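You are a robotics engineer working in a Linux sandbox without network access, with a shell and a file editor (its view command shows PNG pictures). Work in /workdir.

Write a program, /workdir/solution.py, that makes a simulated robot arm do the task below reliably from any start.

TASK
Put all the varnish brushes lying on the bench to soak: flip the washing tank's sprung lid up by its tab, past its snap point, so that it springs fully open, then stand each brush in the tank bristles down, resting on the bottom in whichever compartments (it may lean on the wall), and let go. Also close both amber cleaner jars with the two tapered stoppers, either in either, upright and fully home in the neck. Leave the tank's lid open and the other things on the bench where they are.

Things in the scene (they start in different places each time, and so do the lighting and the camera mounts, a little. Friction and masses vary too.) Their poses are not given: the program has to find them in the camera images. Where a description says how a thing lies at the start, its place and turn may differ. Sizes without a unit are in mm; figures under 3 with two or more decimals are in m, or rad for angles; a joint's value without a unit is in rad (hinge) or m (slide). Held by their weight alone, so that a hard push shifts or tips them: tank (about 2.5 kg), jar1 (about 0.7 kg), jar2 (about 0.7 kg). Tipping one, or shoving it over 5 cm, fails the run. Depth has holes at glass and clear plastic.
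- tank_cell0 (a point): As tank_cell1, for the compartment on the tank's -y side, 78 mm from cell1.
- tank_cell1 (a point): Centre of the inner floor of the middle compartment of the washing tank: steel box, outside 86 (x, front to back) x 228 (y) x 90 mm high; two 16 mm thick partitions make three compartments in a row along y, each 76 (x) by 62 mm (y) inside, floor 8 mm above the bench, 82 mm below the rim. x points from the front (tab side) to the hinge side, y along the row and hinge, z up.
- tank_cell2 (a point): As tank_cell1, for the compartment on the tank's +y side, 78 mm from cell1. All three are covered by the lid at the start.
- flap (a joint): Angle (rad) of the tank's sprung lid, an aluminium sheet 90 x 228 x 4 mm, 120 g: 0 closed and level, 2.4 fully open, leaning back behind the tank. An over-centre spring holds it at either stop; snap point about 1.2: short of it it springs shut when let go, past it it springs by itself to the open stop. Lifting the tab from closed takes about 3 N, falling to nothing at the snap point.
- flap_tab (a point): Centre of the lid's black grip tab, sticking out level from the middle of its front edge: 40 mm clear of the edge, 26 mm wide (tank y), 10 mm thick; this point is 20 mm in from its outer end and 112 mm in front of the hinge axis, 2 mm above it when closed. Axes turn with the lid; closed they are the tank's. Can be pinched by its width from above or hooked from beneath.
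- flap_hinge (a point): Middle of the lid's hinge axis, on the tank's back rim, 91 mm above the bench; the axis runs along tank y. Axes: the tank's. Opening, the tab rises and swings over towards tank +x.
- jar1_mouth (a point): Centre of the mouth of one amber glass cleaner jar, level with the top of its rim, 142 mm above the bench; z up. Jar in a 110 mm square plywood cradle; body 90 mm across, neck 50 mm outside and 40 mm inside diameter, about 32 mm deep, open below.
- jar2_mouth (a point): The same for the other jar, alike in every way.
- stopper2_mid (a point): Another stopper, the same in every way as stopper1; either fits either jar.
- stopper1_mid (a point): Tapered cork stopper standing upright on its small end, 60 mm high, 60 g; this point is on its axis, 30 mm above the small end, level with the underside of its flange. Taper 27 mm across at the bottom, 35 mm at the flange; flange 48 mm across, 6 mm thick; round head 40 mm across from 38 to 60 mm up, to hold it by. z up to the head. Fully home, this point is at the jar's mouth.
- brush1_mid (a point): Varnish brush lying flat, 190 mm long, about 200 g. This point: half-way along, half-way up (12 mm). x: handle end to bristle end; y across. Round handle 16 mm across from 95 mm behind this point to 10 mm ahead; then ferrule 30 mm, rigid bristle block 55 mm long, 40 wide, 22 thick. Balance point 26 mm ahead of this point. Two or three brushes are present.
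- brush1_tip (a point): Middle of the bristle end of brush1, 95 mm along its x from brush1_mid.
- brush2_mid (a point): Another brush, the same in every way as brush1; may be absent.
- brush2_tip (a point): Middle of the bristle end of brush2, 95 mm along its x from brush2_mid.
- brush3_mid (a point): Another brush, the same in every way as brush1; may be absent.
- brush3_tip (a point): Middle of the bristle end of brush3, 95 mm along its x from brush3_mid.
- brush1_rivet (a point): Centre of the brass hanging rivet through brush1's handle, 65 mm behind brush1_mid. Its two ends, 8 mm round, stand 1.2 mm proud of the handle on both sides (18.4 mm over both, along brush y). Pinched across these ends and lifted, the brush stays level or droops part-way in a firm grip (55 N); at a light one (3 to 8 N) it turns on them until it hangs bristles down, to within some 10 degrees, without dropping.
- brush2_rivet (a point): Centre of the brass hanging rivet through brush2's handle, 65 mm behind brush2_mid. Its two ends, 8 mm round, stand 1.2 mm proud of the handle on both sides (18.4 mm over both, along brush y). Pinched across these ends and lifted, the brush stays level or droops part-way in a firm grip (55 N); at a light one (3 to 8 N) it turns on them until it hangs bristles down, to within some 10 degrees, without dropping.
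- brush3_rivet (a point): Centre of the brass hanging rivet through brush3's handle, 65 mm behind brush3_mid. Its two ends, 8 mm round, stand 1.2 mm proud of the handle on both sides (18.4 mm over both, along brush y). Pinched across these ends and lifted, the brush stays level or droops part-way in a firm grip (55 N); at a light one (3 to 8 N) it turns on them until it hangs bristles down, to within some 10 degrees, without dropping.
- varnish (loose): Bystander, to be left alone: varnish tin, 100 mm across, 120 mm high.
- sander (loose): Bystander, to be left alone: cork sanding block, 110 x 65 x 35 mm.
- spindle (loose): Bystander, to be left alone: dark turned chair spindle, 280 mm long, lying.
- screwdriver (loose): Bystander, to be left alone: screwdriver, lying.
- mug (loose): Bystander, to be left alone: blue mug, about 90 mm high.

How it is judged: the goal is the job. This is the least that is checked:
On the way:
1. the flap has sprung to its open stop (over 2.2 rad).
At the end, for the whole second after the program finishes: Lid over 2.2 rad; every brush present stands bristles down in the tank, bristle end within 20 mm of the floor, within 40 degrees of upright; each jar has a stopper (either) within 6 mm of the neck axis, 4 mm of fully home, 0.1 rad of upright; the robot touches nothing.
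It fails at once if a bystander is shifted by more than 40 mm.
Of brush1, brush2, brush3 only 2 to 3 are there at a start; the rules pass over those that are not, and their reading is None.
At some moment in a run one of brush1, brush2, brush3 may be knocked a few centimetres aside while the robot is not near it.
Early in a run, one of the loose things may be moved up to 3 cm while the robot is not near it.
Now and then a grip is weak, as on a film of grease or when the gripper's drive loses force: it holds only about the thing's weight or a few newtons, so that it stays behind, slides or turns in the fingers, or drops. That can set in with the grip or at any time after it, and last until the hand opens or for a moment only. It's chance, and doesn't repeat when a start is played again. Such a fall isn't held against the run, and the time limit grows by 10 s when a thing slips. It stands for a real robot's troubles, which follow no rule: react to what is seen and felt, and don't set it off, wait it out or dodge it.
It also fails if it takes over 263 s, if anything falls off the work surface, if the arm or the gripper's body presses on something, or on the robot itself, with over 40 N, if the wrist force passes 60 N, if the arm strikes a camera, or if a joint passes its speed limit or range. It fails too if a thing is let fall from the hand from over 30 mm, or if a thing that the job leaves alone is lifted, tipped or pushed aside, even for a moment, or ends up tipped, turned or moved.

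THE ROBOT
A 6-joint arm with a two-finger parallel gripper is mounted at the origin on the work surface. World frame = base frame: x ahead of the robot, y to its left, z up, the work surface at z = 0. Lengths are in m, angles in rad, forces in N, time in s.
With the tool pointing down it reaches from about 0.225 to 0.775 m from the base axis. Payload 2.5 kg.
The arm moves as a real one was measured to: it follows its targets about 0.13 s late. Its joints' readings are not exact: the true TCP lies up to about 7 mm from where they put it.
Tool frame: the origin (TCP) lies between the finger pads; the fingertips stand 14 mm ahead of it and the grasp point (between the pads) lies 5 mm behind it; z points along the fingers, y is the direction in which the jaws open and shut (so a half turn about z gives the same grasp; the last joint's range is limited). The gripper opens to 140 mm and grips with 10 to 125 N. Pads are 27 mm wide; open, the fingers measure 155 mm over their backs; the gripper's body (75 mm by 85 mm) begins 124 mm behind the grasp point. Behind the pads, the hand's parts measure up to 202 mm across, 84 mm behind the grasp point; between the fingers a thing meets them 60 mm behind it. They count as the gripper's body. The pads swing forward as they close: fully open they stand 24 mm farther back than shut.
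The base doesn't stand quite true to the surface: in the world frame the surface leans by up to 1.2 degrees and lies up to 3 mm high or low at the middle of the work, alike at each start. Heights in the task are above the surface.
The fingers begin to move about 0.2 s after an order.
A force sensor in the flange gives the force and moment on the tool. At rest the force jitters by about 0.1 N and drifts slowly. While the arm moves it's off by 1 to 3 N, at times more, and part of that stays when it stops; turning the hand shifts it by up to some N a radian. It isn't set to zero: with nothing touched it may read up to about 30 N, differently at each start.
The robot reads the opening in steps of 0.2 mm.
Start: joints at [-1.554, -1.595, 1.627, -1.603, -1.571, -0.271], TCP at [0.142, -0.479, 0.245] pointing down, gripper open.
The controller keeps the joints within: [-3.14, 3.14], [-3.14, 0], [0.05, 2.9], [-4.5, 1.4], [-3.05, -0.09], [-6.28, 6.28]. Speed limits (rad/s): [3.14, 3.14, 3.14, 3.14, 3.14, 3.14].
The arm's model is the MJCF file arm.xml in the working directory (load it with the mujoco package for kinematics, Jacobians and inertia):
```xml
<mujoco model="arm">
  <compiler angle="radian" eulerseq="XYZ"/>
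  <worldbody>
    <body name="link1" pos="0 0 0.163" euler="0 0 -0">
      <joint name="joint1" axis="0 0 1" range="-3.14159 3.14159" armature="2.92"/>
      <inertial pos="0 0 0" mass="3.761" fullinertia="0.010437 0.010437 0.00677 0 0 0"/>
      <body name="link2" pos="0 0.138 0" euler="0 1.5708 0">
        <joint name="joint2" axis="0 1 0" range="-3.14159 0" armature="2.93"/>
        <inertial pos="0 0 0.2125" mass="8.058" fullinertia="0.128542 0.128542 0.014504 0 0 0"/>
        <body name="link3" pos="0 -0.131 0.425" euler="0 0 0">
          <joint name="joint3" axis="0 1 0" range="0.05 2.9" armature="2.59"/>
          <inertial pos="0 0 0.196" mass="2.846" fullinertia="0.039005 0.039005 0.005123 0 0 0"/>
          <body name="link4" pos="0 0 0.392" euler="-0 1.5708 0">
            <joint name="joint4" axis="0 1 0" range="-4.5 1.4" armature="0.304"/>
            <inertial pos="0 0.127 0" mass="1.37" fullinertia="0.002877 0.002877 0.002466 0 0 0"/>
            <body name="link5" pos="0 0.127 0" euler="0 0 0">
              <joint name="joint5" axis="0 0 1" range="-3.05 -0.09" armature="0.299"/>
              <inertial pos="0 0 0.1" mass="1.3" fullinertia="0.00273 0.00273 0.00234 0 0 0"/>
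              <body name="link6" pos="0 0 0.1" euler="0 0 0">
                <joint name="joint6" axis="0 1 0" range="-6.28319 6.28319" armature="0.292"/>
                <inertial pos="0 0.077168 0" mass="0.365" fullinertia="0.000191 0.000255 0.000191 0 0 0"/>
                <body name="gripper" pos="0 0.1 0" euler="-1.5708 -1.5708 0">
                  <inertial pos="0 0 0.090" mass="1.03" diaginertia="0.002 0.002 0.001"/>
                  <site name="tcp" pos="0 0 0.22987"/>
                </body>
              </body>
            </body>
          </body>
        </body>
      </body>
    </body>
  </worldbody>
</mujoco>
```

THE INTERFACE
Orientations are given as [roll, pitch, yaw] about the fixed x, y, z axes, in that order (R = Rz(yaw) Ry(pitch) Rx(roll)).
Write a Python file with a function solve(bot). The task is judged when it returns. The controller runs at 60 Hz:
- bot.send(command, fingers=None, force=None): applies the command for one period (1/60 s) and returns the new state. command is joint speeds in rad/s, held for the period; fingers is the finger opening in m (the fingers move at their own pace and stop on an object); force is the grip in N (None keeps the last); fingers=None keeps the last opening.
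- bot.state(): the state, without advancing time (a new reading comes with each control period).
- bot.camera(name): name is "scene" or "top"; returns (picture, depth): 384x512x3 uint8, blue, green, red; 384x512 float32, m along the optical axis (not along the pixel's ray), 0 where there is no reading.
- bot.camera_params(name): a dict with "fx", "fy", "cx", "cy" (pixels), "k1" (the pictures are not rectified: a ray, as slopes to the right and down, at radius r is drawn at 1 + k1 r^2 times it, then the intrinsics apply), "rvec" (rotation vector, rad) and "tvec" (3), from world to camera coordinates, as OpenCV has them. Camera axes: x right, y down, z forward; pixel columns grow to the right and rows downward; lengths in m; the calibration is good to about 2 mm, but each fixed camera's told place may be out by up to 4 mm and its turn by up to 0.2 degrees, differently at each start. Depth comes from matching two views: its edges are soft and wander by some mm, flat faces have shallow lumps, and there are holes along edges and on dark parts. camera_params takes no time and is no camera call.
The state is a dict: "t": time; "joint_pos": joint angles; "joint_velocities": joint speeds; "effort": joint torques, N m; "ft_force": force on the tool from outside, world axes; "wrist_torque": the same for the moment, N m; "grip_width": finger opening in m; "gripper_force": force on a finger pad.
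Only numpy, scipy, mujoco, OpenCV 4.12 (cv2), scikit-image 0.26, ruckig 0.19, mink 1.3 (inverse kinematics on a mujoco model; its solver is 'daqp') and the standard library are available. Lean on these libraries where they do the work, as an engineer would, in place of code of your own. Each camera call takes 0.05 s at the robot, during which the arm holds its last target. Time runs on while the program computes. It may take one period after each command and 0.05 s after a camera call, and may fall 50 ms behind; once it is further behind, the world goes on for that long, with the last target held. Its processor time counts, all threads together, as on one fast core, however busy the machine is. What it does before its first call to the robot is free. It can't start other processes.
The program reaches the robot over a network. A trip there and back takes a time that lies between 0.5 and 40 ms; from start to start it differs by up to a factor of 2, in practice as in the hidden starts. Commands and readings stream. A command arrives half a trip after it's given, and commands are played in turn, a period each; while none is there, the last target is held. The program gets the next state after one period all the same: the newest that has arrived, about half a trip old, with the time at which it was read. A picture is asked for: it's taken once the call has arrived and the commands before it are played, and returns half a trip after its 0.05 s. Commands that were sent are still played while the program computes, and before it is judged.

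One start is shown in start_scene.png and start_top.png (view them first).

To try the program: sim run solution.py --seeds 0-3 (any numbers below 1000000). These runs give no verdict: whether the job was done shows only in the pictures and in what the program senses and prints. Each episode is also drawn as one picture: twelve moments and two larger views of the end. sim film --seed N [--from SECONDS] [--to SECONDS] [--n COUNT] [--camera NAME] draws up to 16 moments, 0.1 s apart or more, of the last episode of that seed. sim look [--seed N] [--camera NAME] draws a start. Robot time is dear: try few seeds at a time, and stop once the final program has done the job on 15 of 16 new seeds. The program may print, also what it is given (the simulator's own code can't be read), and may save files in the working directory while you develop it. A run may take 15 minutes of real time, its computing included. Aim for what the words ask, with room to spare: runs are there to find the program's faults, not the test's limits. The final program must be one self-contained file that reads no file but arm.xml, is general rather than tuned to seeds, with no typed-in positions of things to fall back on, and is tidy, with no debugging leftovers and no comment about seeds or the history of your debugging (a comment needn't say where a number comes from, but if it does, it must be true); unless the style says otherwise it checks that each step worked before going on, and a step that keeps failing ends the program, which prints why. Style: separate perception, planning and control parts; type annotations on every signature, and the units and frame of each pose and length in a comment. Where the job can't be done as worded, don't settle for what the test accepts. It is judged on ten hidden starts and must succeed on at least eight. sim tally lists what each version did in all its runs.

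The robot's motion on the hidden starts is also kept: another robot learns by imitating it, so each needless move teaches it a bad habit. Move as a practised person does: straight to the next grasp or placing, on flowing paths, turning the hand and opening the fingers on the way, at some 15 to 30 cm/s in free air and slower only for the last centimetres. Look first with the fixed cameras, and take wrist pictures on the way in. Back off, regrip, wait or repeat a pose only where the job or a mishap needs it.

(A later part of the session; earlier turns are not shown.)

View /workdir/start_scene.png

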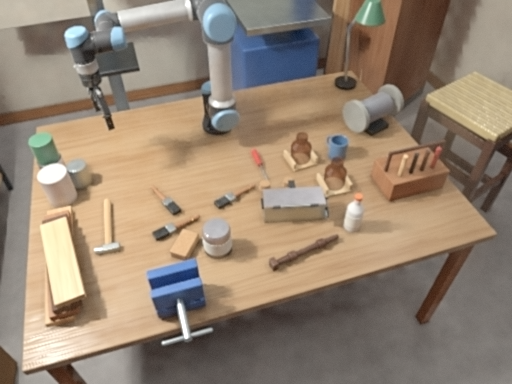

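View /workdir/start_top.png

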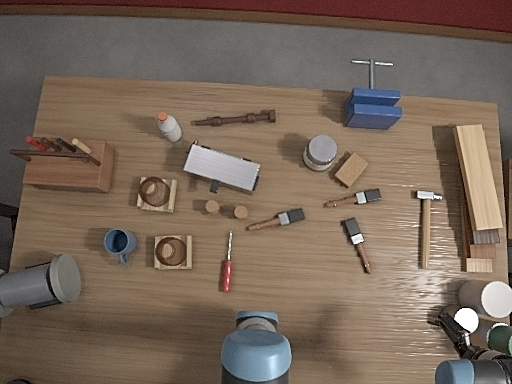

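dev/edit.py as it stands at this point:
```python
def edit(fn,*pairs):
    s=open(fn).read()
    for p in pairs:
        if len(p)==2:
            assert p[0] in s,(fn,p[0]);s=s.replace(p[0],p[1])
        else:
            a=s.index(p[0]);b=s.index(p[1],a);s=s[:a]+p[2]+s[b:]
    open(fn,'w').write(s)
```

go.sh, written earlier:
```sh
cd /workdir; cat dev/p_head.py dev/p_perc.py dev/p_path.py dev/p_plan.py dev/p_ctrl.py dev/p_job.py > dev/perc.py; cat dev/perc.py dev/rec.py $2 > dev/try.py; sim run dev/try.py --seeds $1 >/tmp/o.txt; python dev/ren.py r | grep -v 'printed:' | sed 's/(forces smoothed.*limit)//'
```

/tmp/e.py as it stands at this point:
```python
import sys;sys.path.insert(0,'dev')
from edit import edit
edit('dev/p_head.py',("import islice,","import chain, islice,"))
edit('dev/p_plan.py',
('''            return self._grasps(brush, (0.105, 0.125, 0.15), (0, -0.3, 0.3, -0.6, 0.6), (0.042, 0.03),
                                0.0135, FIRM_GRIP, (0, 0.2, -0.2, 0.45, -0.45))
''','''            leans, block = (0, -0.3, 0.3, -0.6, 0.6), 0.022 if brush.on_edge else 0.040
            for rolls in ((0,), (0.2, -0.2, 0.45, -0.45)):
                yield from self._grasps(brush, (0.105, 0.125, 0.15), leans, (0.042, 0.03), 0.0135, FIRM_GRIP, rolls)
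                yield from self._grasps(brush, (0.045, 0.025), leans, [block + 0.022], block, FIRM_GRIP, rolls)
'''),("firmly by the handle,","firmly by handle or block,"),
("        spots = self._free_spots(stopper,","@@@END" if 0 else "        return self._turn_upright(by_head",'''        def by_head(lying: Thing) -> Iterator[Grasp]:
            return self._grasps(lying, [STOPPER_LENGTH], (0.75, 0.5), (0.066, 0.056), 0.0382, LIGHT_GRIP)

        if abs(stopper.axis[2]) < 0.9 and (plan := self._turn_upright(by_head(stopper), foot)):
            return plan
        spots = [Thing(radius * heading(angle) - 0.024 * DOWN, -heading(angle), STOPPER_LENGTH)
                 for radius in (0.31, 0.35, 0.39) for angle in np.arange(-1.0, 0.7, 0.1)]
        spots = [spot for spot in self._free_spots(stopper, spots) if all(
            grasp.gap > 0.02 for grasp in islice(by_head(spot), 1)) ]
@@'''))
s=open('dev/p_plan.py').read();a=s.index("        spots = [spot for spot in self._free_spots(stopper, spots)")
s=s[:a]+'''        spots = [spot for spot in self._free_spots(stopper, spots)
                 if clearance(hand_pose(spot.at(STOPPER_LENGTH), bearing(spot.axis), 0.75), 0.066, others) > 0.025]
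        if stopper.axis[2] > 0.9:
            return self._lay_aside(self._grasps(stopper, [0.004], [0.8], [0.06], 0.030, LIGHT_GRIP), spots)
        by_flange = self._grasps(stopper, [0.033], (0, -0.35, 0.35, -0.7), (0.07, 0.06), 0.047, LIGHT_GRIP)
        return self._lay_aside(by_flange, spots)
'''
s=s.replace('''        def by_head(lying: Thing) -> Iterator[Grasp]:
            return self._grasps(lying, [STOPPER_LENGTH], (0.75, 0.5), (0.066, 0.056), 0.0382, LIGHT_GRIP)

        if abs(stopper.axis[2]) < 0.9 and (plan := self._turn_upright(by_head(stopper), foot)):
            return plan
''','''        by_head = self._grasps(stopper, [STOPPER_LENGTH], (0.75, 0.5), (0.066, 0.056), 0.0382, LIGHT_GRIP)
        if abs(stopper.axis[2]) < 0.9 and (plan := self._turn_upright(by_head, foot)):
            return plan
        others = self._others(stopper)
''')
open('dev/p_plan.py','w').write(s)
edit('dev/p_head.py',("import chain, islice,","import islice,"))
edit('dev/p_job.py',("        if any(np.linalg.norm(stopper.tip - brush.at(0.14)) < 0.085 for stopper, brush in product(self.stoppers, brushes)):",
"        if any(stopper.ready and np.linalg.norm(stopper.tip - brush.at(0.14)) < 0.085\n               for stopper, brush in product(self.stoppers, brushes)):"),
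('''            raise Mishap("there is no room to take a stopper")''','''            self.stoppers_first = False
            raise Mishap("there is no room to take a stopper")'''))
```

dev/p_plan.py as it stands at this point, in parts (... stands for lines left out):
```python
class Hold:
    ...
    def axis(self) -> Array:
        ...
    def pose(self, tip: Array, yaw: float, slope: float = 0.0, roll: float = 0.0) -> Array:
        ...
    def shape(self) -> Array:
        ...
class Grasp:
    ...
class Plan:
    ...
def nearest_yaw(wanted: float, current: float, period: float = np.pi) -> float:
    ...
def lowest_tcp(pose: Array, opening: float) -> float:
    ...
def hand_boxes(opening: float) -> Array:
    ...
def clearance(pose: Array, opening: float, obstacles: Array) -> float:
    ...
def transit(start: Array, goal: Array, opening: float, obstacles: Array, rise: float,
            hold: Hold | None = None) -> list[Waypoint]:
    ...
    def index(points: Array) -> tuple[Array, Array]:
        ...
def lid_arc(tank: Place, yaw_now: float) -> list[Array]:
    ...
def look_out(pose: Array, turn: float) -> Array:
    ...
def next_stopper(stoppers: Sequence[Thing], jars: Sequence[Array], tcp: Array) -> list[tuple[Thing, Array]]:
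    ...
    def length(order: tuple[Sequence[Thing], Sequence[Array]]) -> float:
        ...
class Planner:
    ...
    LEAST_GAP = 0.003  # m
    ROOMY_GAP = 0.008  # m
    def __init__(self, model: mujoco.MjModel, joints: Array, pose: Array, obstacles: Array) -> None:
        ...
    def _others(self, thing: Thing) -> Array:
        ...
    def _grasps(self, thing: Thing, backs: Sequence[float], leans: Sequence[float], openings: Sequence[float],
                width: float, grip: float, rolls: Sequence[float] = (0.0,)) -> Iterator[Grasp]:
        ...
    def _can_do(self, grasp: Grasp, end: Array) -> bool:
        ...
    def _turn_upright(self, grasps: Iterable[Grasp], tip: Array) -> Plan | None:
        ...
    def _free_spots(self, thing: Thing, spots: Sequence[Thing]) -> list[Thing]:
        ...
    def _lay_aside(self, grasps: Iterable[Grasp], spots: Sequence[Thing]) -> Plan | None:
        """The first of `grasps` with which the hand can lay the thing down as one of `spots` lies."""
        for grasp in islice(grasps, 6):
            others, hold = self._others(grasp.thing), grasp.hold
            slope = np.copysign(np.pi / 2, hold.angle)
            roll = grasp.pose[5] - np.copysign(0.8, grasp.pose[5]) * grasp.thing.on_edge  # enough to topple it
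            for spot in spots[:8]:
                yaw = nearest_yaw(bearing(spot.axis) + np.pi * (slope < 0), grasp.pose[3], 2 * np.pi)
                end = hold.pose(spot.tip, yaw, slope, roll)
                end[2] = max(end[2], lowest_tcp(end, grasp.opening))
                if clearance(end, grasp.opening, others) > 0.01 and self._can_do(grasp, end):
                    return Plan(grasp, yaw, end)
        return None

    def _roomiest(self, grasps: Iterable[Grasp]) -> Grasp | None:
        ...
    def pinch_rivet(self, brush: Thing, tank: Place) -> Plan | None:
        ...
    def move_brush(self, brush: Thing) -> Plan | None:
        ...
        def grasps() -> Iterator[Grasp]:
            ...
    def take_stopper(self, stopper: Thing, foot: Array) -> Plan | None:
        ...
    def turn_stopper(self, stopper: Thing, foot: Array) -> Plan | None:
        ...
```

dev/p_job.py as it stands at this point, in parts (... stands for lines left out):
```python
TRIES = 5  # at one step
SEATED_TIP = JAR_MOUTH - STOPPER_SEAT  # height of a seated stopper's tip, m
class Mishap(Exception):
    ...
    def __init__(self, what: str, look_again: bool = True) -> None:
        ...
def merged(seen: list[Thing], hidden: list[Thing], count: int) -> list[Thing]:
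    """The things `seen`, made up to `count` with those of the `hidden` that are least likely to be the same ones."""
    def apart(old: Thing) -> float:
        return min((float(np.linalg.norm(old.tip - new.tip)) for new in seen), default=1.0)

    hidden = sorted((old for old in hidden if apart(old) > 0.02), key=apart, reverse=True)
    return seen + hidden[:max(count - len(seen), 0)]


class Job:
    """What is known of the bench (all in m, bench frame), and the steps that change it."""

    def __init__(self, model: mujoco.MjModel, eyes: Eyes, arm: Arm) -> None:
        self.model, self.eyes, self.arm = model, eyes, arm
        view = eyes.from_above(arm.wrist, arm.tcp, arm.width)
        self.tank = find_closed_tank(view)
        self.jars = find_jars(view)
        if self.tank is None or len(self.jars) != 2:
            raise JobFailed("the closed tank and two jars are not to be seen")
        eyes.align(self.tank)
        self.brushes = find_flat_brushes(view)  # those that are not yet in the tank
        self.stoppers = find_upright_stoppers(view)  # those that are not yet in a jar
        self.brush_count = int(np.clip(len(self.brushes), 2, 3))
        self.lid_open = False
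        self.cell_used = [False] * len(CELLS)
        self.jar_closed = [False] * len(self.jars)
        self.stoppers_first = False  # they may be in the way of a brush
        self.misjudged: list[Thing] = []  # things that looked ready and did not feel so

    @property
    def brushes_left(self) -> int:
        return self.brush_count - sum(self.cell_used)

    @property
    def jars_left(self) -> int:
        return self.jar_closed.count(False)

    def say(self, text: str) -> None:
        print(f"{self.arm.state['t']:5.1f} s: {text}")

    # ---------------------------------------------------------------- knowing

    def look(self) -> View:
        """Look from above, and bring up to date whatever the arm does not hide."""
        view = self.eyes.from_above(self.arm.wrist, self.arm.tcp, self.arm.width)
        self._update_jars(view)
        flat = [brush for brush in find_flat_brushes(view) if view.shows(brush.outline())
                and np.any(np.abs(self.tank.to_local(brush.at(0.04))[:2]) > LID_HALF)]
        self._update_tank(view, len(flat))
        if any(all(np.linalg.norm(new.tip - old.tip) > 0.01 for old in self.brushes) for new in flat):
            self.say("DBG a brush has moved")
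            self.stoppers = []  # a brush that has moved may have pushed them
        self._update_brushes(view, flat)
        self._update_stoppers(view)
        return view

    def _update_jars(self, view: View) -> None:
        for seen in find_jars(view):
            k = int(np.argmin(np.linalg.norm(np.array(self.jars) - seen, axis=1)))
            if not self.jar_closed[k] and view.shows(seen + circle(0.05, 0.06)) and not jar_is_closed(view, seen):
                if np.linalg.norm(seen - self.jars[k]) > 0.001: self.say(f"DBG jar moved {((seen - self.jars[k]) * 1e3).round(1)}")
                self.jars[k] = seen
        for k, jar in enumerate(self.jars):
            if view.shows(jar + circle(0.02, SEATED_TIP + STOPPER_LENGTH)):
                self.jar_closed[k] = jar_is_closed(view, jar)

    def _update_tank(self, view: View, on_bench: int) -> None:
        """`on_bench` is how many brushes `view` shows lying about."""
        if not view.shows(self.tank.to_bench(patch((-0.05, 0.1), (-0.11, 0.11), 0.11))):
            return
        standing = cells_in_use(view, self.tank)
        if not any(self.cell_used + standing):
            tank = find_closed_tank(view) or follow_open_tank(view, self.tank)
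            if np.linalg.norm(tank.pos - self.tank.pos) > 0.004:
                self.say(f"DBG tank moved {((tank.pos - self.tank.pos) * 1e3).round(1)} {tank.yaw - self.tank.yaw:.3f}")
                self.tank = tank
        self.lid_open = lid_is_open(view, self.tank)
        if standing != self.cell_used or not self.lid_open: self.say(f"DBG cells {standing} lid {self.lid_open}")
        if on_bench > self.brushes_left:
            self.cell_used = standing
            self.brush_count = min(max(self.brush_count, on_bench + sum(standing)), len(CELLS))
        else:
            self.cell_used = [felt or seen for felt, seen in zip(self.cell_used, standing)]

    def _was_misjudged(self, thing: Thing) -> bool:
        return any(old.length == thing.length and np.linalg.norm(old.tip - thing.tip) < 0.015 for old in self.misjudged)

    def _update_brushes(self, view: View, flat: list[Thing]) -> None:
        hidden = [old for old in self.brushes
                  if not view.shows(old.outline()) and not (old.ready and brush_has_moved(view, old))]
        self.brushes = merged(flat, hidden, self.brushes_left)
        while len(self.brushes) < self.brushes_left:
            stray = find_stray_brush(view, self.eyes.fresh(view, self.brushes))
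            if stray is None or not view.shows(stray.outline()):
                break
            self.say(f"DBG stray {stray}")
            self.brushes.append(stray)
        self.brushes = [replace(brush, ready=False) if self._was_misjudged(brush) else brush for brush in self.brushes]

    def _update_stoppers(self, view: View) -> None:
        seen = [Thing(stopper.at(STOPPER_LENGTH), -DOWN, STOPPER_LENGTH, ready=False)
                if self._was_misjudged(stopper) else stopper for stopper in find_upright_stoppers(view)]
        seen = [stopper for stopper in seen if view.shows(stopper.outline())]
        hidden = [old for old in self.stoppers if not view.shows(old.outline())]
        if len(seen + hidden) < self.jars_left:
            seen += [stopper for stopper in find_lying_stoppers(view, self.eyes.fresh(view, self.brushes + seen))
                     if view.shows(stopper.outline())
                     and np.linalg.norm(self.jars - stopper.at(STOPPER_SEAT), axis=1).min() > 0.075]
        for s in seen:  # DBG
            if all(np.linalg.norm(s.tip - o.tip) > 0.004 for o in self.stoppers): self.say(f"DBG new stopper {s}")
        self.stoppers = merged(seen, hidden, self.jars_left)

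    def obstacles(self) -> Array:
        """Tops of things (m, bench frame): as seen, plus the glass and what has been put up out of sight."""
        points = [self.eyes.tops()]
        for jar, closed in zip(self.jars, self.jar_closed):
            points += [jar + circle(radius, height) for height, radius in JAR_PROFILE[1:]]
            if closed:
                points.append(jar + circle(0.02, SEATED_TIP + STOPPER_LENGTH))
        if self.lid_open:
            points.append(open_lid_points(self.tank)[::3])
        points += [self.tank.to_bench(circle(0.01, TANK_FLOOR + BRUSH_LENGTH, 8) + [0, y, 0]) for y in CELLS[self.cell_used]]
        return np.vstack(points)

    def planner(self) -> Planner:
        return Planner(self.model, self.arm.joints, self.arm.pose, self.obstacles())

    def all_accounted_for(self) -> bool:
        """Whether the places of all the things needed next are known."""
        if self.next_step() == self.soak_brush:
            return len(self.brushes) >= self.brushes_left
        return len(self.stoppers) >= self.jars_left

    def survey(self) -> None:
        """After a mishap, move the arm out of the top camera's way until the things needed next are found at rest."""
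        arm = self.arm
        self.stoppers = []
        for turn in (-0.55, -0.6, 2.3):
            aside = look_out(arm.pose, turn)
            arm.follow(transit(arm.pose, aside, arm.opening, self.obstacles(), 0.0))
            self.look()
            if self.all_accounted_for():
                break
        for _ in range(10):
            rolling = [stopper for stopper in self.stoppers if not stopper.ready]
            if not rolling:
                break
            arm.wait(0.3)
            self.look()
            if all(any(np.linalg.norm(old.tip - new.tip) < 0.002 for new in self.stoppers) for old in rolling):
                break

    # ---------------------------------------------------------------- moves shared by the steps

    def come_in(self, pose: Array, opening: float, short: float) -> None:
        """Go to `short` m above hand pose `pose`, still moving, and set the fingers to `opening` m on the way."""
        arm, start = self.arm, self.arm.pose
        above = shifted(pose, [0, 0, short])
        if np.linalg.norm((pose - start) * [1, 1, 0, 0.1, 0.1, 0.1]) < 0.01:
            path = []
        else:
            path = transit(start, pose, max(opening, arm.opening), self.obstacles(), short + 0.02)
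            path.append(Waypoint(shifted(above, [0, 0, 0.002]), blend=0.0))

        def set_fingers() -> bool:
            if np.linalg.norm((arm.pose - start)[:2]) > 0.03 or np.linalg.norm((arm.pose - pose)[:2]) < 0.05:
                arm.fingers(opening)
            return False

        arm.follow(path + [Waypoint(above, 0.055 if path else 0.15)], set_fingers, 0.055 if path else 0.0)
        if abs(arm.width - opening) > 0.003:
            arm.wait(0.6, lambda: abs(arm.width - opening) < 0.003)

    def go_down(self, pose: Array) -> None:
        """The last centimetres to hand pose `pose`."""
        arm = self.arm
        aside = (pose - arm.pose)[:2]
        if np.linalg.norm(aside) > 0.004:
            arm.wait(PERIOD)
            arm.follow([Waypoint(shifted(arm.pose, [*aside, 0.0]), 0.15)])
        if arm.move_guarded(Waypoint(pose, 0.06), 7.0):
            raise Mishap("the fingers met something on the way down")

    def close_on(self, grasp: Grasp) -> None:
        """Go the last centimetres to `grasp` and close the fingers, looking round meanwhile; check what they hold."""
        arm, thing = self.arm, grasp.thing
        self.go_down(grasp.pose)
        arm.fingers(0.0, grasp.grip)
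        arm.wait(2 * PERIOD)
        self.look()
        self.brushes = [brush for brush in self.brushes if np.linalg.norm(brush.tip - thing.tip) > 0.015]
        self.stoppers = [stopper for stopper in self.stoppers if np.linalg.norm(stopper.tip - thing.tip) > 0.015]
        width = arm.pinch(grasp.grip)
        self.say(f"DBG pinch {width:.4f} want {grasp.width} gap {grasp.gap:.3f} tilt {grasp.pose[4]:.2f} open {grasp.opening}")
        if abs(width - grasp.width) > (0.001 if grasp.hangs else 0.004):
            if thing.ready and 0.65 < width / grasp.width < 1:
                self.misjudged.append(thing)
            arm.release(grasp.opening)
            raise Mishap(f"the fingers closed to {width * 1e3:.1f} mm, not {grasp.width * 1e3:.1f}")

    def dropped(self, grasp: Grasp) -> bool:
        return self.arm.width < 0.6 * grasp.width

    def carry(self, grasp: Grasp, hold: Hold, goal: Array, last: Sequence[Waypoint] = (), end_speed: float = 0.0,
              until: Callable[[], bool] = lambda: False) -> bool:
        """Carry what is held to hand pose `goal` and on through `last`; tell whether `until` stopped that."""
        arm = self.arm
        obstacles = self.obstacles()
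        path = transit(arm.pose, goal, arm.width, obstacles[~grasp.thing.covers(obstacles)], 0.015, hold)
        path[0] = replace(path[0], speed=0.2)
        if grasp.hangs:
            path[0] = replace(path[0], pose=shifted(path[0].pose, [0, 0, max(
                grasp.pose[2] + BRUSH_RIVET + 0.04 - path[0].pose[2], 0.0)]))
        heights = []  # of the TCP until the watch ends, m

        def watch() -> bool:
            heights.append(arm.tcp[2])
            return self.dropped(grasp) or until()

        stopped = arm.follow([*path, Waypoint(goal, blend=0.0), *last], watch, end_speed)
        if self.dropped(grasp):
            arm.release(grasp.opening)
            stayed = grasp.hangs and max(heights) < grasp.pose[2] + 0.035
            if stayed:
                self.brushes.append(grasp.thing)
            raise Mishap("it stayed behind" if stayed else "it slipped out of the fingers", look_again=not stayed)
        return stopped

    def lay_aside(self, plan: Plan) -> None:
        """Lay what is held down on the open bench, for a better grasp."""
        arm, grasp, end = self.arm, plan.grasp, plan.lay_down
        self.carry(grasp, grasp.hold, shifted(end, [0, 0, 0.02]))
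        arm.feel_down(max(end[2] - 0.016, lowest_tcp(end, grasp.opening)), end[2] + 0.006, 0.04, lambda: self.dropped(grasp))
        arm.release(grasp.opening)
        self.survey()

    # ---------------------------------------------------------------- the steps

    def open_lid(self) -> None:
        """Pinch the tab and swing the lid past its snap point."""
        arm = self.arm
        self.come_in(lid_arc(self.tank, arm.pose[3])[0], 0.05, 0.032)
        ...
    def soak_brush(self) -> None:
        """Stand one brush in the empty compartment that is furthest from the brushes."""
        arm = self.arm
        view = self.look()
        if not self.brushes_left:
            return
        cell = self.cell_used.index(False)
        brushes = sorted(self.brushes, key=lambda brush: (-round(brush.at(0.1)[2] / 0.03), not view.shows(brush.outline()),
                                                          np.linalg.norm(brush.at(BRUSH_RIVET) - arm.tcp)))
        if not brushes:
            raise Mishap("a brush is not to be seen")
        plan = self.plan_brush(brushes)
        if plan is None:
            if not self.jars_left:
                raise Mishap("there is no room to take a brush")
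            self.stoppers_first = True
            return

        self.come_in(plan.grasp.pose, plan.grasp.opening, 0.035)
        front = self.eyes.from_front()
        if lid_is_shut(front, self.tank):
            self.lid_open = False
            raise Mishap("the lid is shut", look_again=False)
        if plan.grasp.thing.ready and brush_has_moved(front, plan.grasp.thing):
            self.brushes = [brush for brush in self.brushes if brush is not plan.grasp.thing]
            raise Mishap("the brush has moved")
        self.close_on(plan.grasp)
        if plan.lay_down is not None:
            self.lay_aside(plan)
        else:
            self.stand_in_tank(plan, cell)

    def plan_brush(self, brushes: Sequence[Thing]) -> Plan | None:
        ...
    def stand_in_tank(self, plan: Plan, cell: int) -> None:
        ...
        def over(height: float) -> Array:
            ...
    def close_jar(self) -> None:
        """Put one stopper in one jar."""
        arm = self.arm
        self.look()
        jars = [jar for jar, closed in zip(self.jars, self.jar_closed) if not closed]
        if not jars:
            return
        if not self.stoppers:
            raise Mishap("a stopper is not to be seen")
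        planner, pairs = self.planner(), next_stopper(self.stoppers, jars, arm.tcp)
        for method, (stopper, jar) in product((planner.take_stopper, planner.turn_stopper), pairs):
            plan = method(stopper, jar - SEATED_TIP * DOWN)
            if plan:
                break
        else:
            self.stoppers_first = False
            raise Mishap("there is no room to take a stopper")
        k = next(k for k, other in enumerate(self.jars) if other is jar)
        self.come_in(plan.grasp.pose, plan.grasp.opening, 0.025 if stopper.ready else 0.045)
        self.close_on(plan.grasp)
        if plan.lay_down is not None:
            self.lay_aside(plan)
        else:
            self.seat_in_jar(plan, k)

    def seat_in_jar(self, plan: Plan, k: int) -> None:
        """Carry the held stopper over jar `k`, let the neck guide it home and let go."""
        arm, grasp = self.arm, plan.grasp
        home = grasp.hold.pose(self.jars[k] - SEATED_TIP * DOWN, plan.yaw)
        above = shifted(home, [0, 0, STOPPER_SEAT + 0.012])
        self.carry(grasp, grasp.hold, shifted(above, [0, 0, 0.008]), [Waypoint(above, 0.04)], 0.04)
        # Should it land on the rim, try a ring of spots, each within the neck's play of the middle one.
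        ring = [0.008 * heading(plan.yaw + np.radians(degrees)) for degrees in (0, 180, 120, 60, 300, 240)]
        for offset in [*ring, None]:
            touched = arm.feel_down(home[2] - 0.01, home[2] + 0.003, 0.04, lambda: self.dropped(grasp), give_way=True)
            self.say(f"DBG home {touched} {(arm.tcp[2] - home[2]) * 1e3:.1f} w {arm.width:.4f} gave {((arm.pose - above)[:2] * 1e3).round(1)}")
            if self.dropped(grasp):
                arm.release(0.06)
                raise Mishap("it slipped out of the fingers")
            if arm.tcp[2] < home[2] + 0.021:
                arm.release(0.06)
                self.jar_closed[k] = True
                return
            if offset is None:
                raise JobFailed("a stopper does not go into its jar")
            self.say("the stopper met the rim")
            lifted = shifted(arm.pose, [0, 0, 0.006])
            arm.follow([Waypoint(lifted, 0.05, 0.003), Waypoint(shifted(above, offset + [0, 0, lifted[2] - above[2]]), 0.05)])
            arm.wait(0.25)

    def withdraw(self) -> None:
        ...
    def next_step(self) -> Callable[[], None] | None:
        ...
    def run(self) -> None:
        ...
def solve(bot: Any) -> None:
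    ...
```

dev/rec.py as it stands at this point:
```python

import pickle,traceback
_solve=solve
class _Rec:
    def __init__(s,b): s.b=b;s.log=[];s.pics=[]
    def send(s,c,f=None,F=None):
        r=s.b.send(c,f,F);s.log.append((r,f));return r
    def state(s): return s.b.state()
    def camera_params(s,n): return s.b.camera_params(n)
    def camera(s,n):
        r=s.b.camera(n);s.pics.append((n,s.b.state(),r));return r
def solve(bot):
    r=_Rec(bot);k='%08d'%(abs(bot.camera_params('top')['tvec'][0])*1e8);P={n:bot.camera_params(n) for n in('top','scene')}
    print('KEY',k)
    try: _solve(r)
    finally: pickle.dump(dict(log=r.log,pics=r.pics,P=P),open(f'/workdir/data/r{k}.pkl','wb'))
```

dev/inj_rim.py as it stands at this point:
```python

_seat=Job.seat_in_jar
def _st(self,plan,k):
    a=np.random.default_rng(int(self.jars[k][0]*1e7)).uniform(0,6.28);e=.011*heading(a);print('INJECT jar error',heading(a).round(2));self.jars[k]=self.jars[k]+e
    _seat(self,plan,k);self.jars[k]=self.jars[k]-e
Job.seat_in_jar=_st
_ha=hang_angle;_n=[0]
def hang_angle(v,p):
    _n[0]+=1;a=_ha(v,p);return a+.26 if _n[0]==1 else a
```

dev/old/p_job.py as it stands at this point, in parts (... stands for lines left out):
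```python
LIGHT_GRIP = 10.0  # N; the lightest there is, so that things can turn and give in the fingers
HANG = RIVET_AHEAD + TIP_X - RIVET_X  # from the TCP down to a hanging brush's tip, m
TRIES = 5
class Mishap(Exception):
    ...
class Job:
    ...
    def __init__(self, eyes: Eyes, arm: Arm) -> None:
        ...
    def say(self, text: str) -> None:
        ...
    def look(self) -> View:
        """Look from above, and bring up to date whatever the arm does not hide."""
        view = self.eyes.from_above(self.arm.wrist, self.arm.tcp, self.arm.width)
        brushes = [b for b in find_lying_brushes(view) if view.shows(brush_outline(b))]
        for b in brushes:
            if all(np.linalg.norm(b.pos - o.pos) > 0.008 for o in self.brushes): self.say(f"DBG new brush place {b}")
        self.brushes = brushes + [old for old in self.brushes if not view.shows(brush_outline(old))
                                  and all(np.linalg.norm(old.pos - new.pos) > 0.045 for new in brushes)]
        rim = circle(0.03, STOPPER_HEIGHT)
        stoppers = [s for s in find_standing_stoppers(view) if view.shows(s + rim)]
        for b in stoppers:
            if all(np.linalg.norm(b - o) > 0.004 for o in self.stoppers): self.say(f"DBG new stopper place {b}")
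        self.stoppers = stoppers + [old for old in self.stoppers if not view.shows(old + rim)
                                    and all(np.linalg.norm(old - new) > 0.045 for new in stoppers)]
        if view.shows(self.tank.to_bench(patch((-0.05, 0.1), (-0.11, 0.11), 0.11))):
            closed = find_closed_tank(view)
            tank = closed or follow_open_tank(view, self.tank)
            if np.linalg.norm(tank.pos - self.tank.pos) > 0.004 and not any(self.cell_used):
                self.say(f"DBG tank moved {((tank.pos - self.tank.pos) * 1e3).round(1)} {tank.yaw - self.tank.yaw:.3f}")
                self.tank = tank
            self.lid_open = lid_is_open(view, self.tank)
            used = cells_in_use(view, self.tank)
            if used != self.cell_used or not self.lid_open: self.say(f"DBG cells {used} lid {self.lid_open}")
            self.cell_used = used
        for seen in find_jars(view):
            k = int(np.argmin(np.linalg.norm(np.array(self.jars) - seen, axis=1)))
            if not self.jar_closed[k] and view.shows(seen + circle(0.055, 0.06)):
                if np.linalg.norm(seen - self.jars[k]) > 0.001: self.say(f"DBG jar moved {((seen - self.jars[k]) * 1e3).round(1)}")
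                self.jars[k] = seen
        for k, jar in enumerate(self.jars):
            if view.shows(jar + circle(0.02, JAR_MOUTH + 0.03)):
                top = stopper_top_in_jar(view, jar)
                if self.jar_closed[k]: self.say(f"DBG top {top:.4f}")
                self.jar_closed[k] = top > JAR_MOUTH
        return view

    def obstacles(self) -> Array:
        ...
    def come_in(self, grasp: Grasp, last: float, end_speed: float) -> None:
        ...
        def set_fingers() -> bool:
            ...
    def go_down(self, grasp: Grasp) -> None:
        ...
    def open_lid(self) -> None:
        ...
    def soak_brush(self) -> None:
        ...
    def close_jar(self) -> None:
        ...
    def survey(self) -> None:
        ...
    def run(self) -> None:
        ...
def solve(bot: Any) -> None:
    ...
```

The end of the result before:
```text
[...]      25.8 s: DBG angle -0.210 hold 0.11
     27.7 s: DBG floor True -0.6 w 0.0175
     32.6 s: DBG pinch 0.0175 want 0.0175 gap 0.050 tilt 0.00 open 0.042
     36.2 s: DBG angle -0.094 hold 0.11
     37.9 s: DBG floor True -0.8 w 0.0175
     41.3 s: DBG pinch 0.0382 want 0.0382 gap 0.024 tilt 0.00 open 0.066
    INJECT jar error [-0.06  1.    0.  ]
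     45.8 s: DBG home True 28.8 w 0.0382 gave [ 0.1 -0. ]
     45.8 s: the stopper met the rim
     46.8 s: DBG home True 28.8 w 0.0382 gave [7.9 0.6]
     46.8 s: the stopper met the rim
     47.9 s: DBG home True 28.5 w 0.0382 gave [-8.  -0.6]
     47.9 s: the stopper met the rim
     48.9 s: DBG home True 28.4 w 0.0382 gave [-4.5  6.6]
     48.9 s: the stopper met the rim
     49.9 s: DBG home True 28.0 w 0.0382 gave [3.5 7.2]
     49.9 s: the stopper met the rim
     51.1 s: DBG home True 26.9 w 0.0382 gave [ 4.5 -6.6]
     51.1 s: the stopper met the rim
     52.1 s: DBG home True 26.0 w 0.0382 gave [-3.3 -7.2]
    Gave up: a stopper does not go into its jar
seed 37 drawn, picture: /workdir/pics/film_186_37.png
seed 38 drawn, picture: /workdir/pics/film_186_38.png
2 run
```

```bash
cd /workdir && sim film --seed 32 --from 74 --to 81 --n 16 --camera scene; sim film --seed 37 --from 49 --to 54 --n 12 --camera scene; ls -t pics | head -3
```

```text
picture: /workdir/pics/part_2_32.png
picture: /workdir/pics/part_3_37.png
part_3_37.png
part_2_32.png
film_186_38.png
```

View /workdir/pics/part_2_32.png

View /workdir/pics/part_3_37.png

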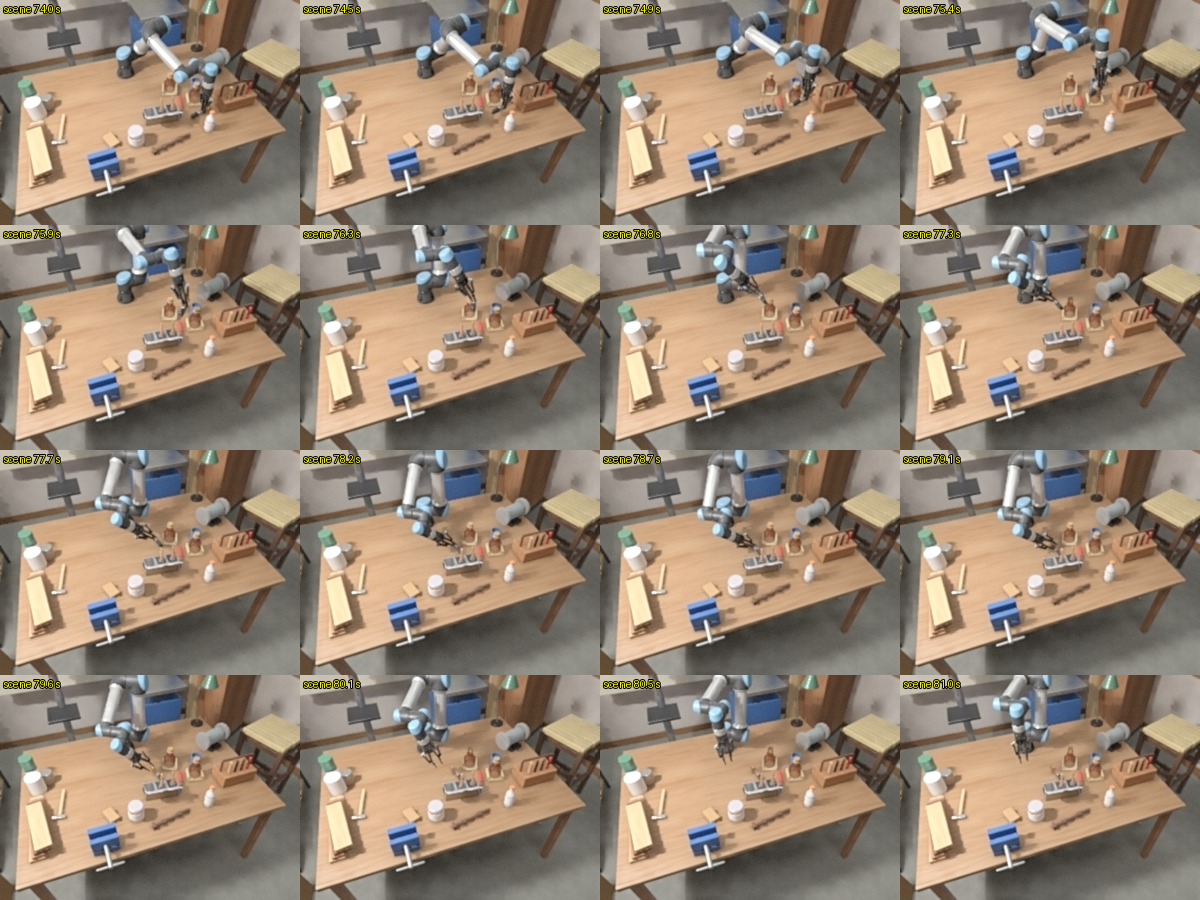

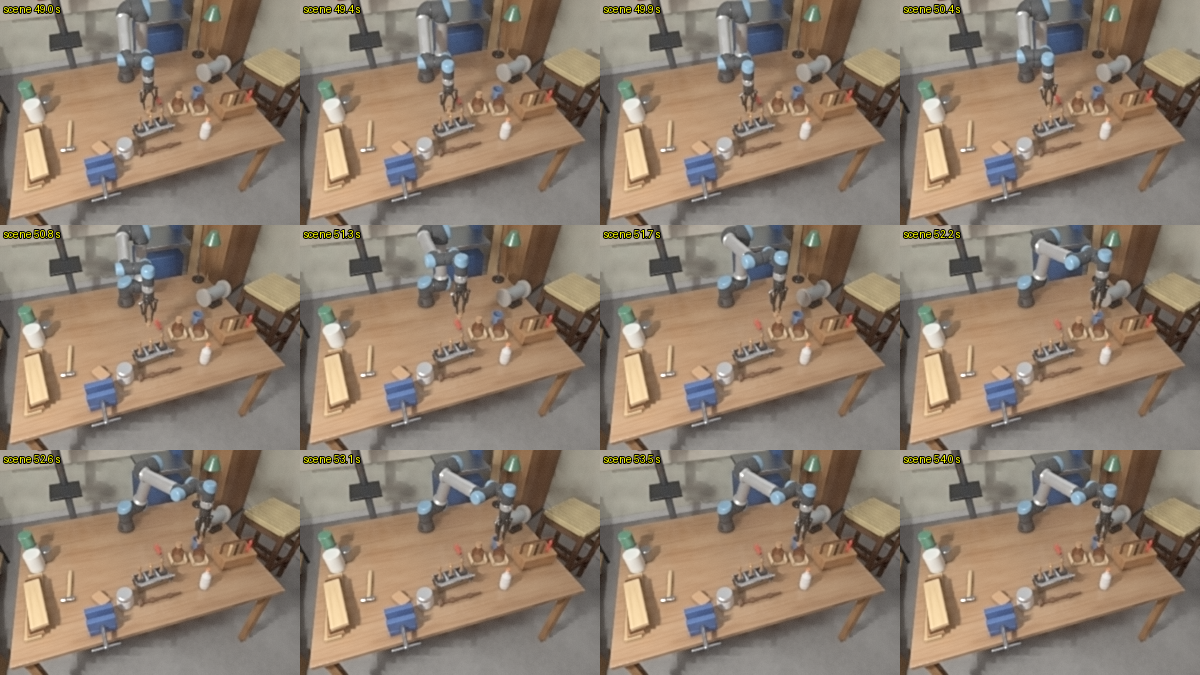

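```bash
cd /workdir && cat > /tmp/e.py <<'E'
import sys;sys.path.insert(0,'dev')
from edit import edit
edit('dev/p_plan.py',
("            for rolls in ((0,), (0.2, -0.2, 0.45, -0.45)):\n","""            # A brush on edge is taken with half of the roll that lays it flat.
            for rolls in ((0.45, -0.45), (0, 0.2, -0.2)) if brush.on_edge else ((0,), (0.2, -0.2, 0.45, -0.45)):
"""),("np.copysign(0.8, grasp.pose[5])","np.copysign(0.85, grasp.pose[5])"))
edit('dev/p_job.py',
("    def lay_aside(","    # ---------------------------------------------------------------- the steps",'''    def put_down(self, grasp: Grasp, end: Array) -> None:
        """Set what is held down on the bench at about hand pose `end`, and see where it comes to rest."""
        arm = self.arm
        self.carry(grasp, grasp.hold, shifted(end, [0, 0, 0.025]))
        lowest = max(end[2] - 0.016, lowest_tcp(end, grasp.opening))
        arm.feel_down(lowest, end[2] + 0.012, 0.04, lambda: self.dropped(grasp))
        arm.release(grasp.opening)
        self.survey()

'''),("self.lay_aside(plan)","self.put_down(plan.grasp, plan.lay_down)"),
('''            if offset is None:
                raise JobFailed("a stopper does not go into its jar")
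            self.say("the stopper met the rim")
''','''            if offset is None:
                self.put_down(grasp, grasp.pose)
                raise Mishap("the stopper does not go into the jar", look_again=False)
            self.say("the stopper met the rim")
'''))
edit('dev/rec.py',("    finally: pickle","    finally:\n        r.pics=r.pics[:45]\n        pickle"))
edit('dev/inj_rim.py',("    a=np.random","    if hasattr(self,'inj'): return _seat(self,plan,k)\n    self.inj=1;a=np.random"),(".011*",".016*"),("    _seat(self,plan,k);self.jars[k]=self.jars[k]-e","    _seat(self,plan,k)"))
E
python /tmp/e.py; bash dev/go.sh 38 dev/inj_rim.py 2>&1 | grep -v "new stopper" | cut -c1-200;  bash dev/go.sh 32,39,40,41 dev/inj_drop.py 2>&1 | grep -v "new stopper" | cut -c1-200 | awk '!/stray/ || !(p~/stray/){print} {p=$0}'
```

```text
seed 38: ran (76.35 s, 0.31 s of it while the program computed)
  peaks : {'wrist_N': 19.9, 'joint_speed': 0.34}
      3.6 s: DBG tank shift [0.  9.4 0. ] 0.010
      6.7 s: DBG a brush has moved
     10.3 s: DBG pinch 0.0175 want 0.0175 gap 0.050 tilt 0.00 open 0.042
     14.1 s: DBG angle 0.055 hold 0.11
     14.7 s: DBG floor True 75.4 w 0.0175
     14.7 s: the brush met the rim
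     15.3 s: DBG angle -0.202 hold 0.17
     17.4 s: DBG floor True -4.2 w 0.0175
     22.2 s: DBG pinch 0.0175 want 0.0175 gap 0.050 tilt 0.00 open 0.042
     25.8 s: DBG angle -0.192 hold 0.11
     27.6 s: DBG floor True -0.6 w 0.0175
     32.5 s: DBG pinch 0.0175 want 0.0175 gap 0.050 tilt 0.00 open 0.042
     36.1 s: DBG angle -0.097 hold 0.11
     37.9 s: DBG floor True -0.8 w 0.0175
     41.2 s: DBG pinch 0.0382 want 0.0382 gap 0.022 tilt 0.00 open 0.066
    INJECT jar error [-0.06  1.    0.  ]
     45.8 s: DBG home True 28.9 w 0.0382 gave [ 0.1 -0. ]
     45.8 s: the stopper met the rim
     46.8 s: DBG home True 28.6 w 0.0382 gave [8.  0.6]
     46.8 s: the stopper met the rim
     47.9 s: DBG home True 28.2 w 0.0382 gave [-7.9 -0.6]
     47.9 s: the stopper met the rim
     48.9 s: DBG home True 27.9 w 0.0382 gave [-4.5  6.6]
     48.9 s: the stopper met the rim
     49.9 s: DBG home True 27.7 w 0.0382 gave [3.5 7.2]
     49.9 s: the stopper met the rim
     51.0 s: DBG home True 27.7 w 0.0382 gave [ 4.5 -6.6]
     51.0 s: the stopper met the rim
     52.0 s: DBG home True 27.0 w 0.0382 gave [-3.4 -7.2]
     58.4 s: DBG jar moved [  1.  -15.8   0. ]
     58.4 s: the stopper does not go into the jar
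     61.2 s: DBG pinch 0.0382 want 0.0382 gap 0.032 tilt 0.00 open 0.066
     66.7 s: DBG home True -0.3 w 0.0382 gave [-0.1 -0.1]
     70.3 s: DBG pinch 0.0382 want 0.0382 gap 0.030 tilt 0.00 open 0.066
     74.0 s: DBG home True -0.5 w 0.0382 gave [0. 0.]
     74.9 s: done: lid open, 3 brushes in the tank, both jars closed
seed 38 drawn, picture: /workdir/pics/film_187_38.png
1 run

seed 32: ran (67.93 s, 1.03 s of it while the program computed)
  peaks : {'wrist_N': 11.82, 'joint_speed': 0.36}
      8.8 s: DBG tank moved [2.8 2.9 0. ] -0.013
      9.2 s: DBG pinch 0.0175 want 0.0175 gap 0.025 tilt 0.00 open 0.042
    INJECT drop b 11.5
     12.4 s: it slipped out of the fingers
     14.1 s: DBG cells [False, True, False] lid True
     17.2 s: DBG pinch 0.0175 want 0.0175 gap 0.050 tilt 0.00 open 0.042
     21.7 s: DBG angle -0.034 hold -0.11
     23.3 s: DBG floor True -0.4 w 0.0175
     23.5 s: DBG a brush has moved
     27.0 s: DBG pinch 0.0382 want 0.0382 gap 0.020 tilt 0.00 open 0.066
    INJECT drop s 28.2
     29.3 s: it slipped out of the fingers
     35.6 s: DBG pinch 0.0382 want 0.0382 gap 0.050 tilt 0.00 open 0.066
     39.4 s: DBG home True -0.2 w 0.0382 gave [ 0.5 -2.9]
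     43.2 s: DBG pinch 0.0462 want 0.047 gap 0.043 tilt 0.00 open 0.07
     51.9 s: DBG pinch 0.0382 want 0.0382 gap 0.041 tilt 0.75 open 0.066
     55.6 s: DBG home True 30.3 w 0.0382 gave [ 0.1 -0. ]
     55.6 s: the stopper met the rim
     57.1 s: DBG home True 9.7 w 0.0382 gave [-7.8  0. ]
     61.6 s: DBG pinch 0.0175 want 0.0175 gap 0.050 tilt 0.00 open 0.042
     64.0 s: DBG angle 0.017 hold 0.11
     65.6 s: DBG floor True -0.2 w 0.0175
     66.5 s: done: lid open, 3 brushes in the tank, both jars closed
seed 39: ran (105.83 s, 7.28 s of it while the program computed)
  peaks : {'wrist_N': 13.11, 'joint_speed': 0.58}
      9.9 s: DBG pinch 0.0175 want 0.0175 gap 0.029 tilt 0.00 open 0.042
    INJECT drop b 11.9
     12.9 s: it slipped out of the fingers
     14.7 s: DBG stray Thing(tip=array([0.51243226, 0.03883427, 0.01747226]), axis=array([-0.2419219 , -0.97029573,  0.        ]), length=0.19, ready=False, on_edge=True)
     16.2 s: DBG a brush has moved
     16.2 s: DBG stray Thing(tip=array([0.51587126, 0.03866987, 0.0174284 ]), axis=array([-0.2419219 , -0.97029573,  0.        ]), length=0.19, ready=False, on_edge=True)
     20.2 s: DBG pinch 0.0175 want 0.0175 gap 0.050 tilt 0.00 open 0.042
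     23.9 s: DBG angle -0.027 hold -0.11
     25.3 s: DBG floor True 4.9 w 0.0172
     29.4 s: DBG pinch 0.0175 want 0.0175 gap 0.050 tilt 0.00 open 0.042
     32.2 s: DBG angle 0.001 hold -0.11
     33.8 s: DBG floor True 0.0 w 0.0175
     34.0 s: a brush is not to be seen
     36.2 s: DBG stray Thing(tip=array([0.51253858, 0.0388802 , 0.01682051]), axis=array([-0.2419219 , -0.97029573,  0.        ]), length=0.19, ready=False, on_edge=True)
     40.4 s: DBG pinch 0.0133 want 0.0135 gap 0.008 tilt 0.30 open 0.042
     50.8 s: DBG stray Thing(tip=array([ 0.39695647, -0.10054087,  0.01669398]), axis=array([ 0.20791169, -0.9781476 ,  0.        ]), length=0.19, ready=False, on_edge=True)
     56.8 s: DBG pinch 0.0382 want 0.0382 gap 0.022 tilt 0.00 open 0.066
    INJECT drop s 59.9
     60.3 s: DBG home True 5.0 w 0.0382 gave [0. 0.]
     63.9 s: DBG stray Thing(tip=array([ 0.39396983, -0.1010434 ,  0.01839666]), axis=array([ 0.17364818, -0.98480775,  0.        ]), length=0.19, ready=False, on_edge=True)
     64.2 s: DBG pinch 0.0460 want 0.047 gap 0.003 tilt -0.35 open 0.06
     70.4 s: DBG stray Thing(tip=array([ 0.40312402, -0.10010049,  0.01691641]), axis=array([ 0.2419219 , -0.97029573,  0.        ]), length=0.19, ready=False, on_edge=True)
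     74.3 s: DBG pinch 0.0382 want 0.0382 gap 0.026 tilt -0.75 open 0.066
     79.2 s: DBG home True 4.1 w 0.0382 gave [ 0.2 -0.1]
     79.4 s: a brush is not to be seen
     83.2 s: DBG stray Thing(tip=array([ 0.3969668 , -0.10054972,  0.016457  ]), axis=array([ 0.20791169, -0.9781476 ,  0.        ]), length=0.19, ready=False, on_edge=True)
     83.2 s: a brush is not to be seen
     88.8 s: DBG stray Thing(tip=array([ 0.40304472, -0.10003602,  0.01863459]), axis=array([ 0.2419219 , -0.97029573,  0.        ]), length=0.19, ready=False, on_edge=True)
     88.8 s: a brush is not to be seen
     94.0 s: DBG stray Thing(tip=array([ 0.40021542, -0.10075242,  0.01733229]), axis=array([ 0.20791169, -0.9781476 ,  0.        ]), length=0.19, ready=False, on_edge=True)
     94.0 s: a brush is not to be seen
     99.1 s: a brush is not to be seen
    104.2 s: DBG stray Thing(tip=array([ 0.39400553, -0.10107398,  0.01757782]), axis=array([ 0.17364818, -0.98480775,  0.        ]), length=0.19, ready=False, on_edge=True)
    Gave up: a brush is not to be seen
seed 40: ran (40.23 s, 0.27 s of it while the program computed)
  peaks : {'wrist_N': 7.9, 'joint_speed': 0.73}
      9.5 s: DBG pinch 0.0175 want 0.0175 gap 0.016 tilt 0.00 open 0.042
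    INJECT drop b 11.7
     12.7 s: it slipped out of the fingers
     14.6 s: DBG cells [False, True, False] lid True
     17.6 s: DBG pinch 0.0175 want 0.0175 gap 0.050 tilt 0.00 open 0.042
     21.9 s: DBG angle -0.071 hold 0.11
     23.5 s: DBG floor True -0.5 w 0.0175
     27.1 s: DBG pinch 0.0382 want 0.0382 gap 0.031 tilt 0.00 open 0.066
    INJECT drop s 28.7
     29.4 s: it slipped out of the fingers
     33.5 s: DBG pinch 0.0382 want 0.0382 gap 0.019 tilt 0.00 open 0.066
     37.9 s: DBG home True -0.6 w 0.0382 gave [-0. -0.]
     38.8 s: done: lid open, 2 brushes in the tank, both jars closed
seed 41: ran (76.16 s, 1.03 s of it while the program computed)
  peaks : {'wrist_N': 16.54, 'joint_speed': 0.74}
      6.2 s: DBG a brush has moved
      9.5 s: DBG pinch 0.0175 want 0.0175 gap 0.050 tilt 0.00 open 0.042
    INJECT drop b 11.2
     12.2 s: it slipped out of the fingers
     13.9 s: DBG a brush has moved
     17.0 s: DBG pinch 0.0175 want 0.0175 gap 0.050 tilt 0.00 open 0.042
     20.0 s: DBG angle -0.155 hold -0.11
     21.8 s: DBG floor True -1.1 w 0.0175
     26.4 s: DBG pinch 0.0175 want 0.0175 gap 0.050 tilt 0.00 open 0.042
     29.8 s: DBG angle -0.011 hold 0.11
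     31.4 s: DBG floor True -0.5 w 0.0175
     34.6 s: DBG pinch 0.0382 want 0.0382 gap 0.018 tilt 0.00 open 0.066
    INJECT drop s 35.9
     36.9 s: it slipped out of the fingers
     43.4 s: DBG pinch 0.0382 want 0.0382 gap 0.044 tilt 0.00 open 0.066
     47.1 s: DBG home True 2.7 w 0.0382 gave [-0.1 -0. ]
     51.2 s: DBG pinch 0.0380 want 0.0382 gap 0.004 tilt 0.75 open 0.066
     55.5 s: DBG home True 5.9 w 0.0378 gave [ 0.  -0.1]
     59.8 s: DBG pinch 0.0128 want 0.0135 gap 0.004 tilt 0.00 open 0.03
     64.9 s: DBG a brush has moved
     68.0 s: DBG pinch 0.0175 want 0.0175 gap 0.023 tilt 0.00 open 0.042
     72.2 s: DBG angle 0.016 hold 0.11
     73.8 s: DBG floor True 0.2 w 0.0175
     74.7 s: done: lid open, 3 brushes in the tank, both jars closed
seed 32 drawn, picture: /workdir/pics/film_191_32.png
seed 39 drawn, picture: /workdir/pics/film_191_39.png
seed 40 drawn, picture: /workdir/pics/film_191_40.png
seed 41 drawn, picture: /workdir/pics/film_191_41.png
4 run
```

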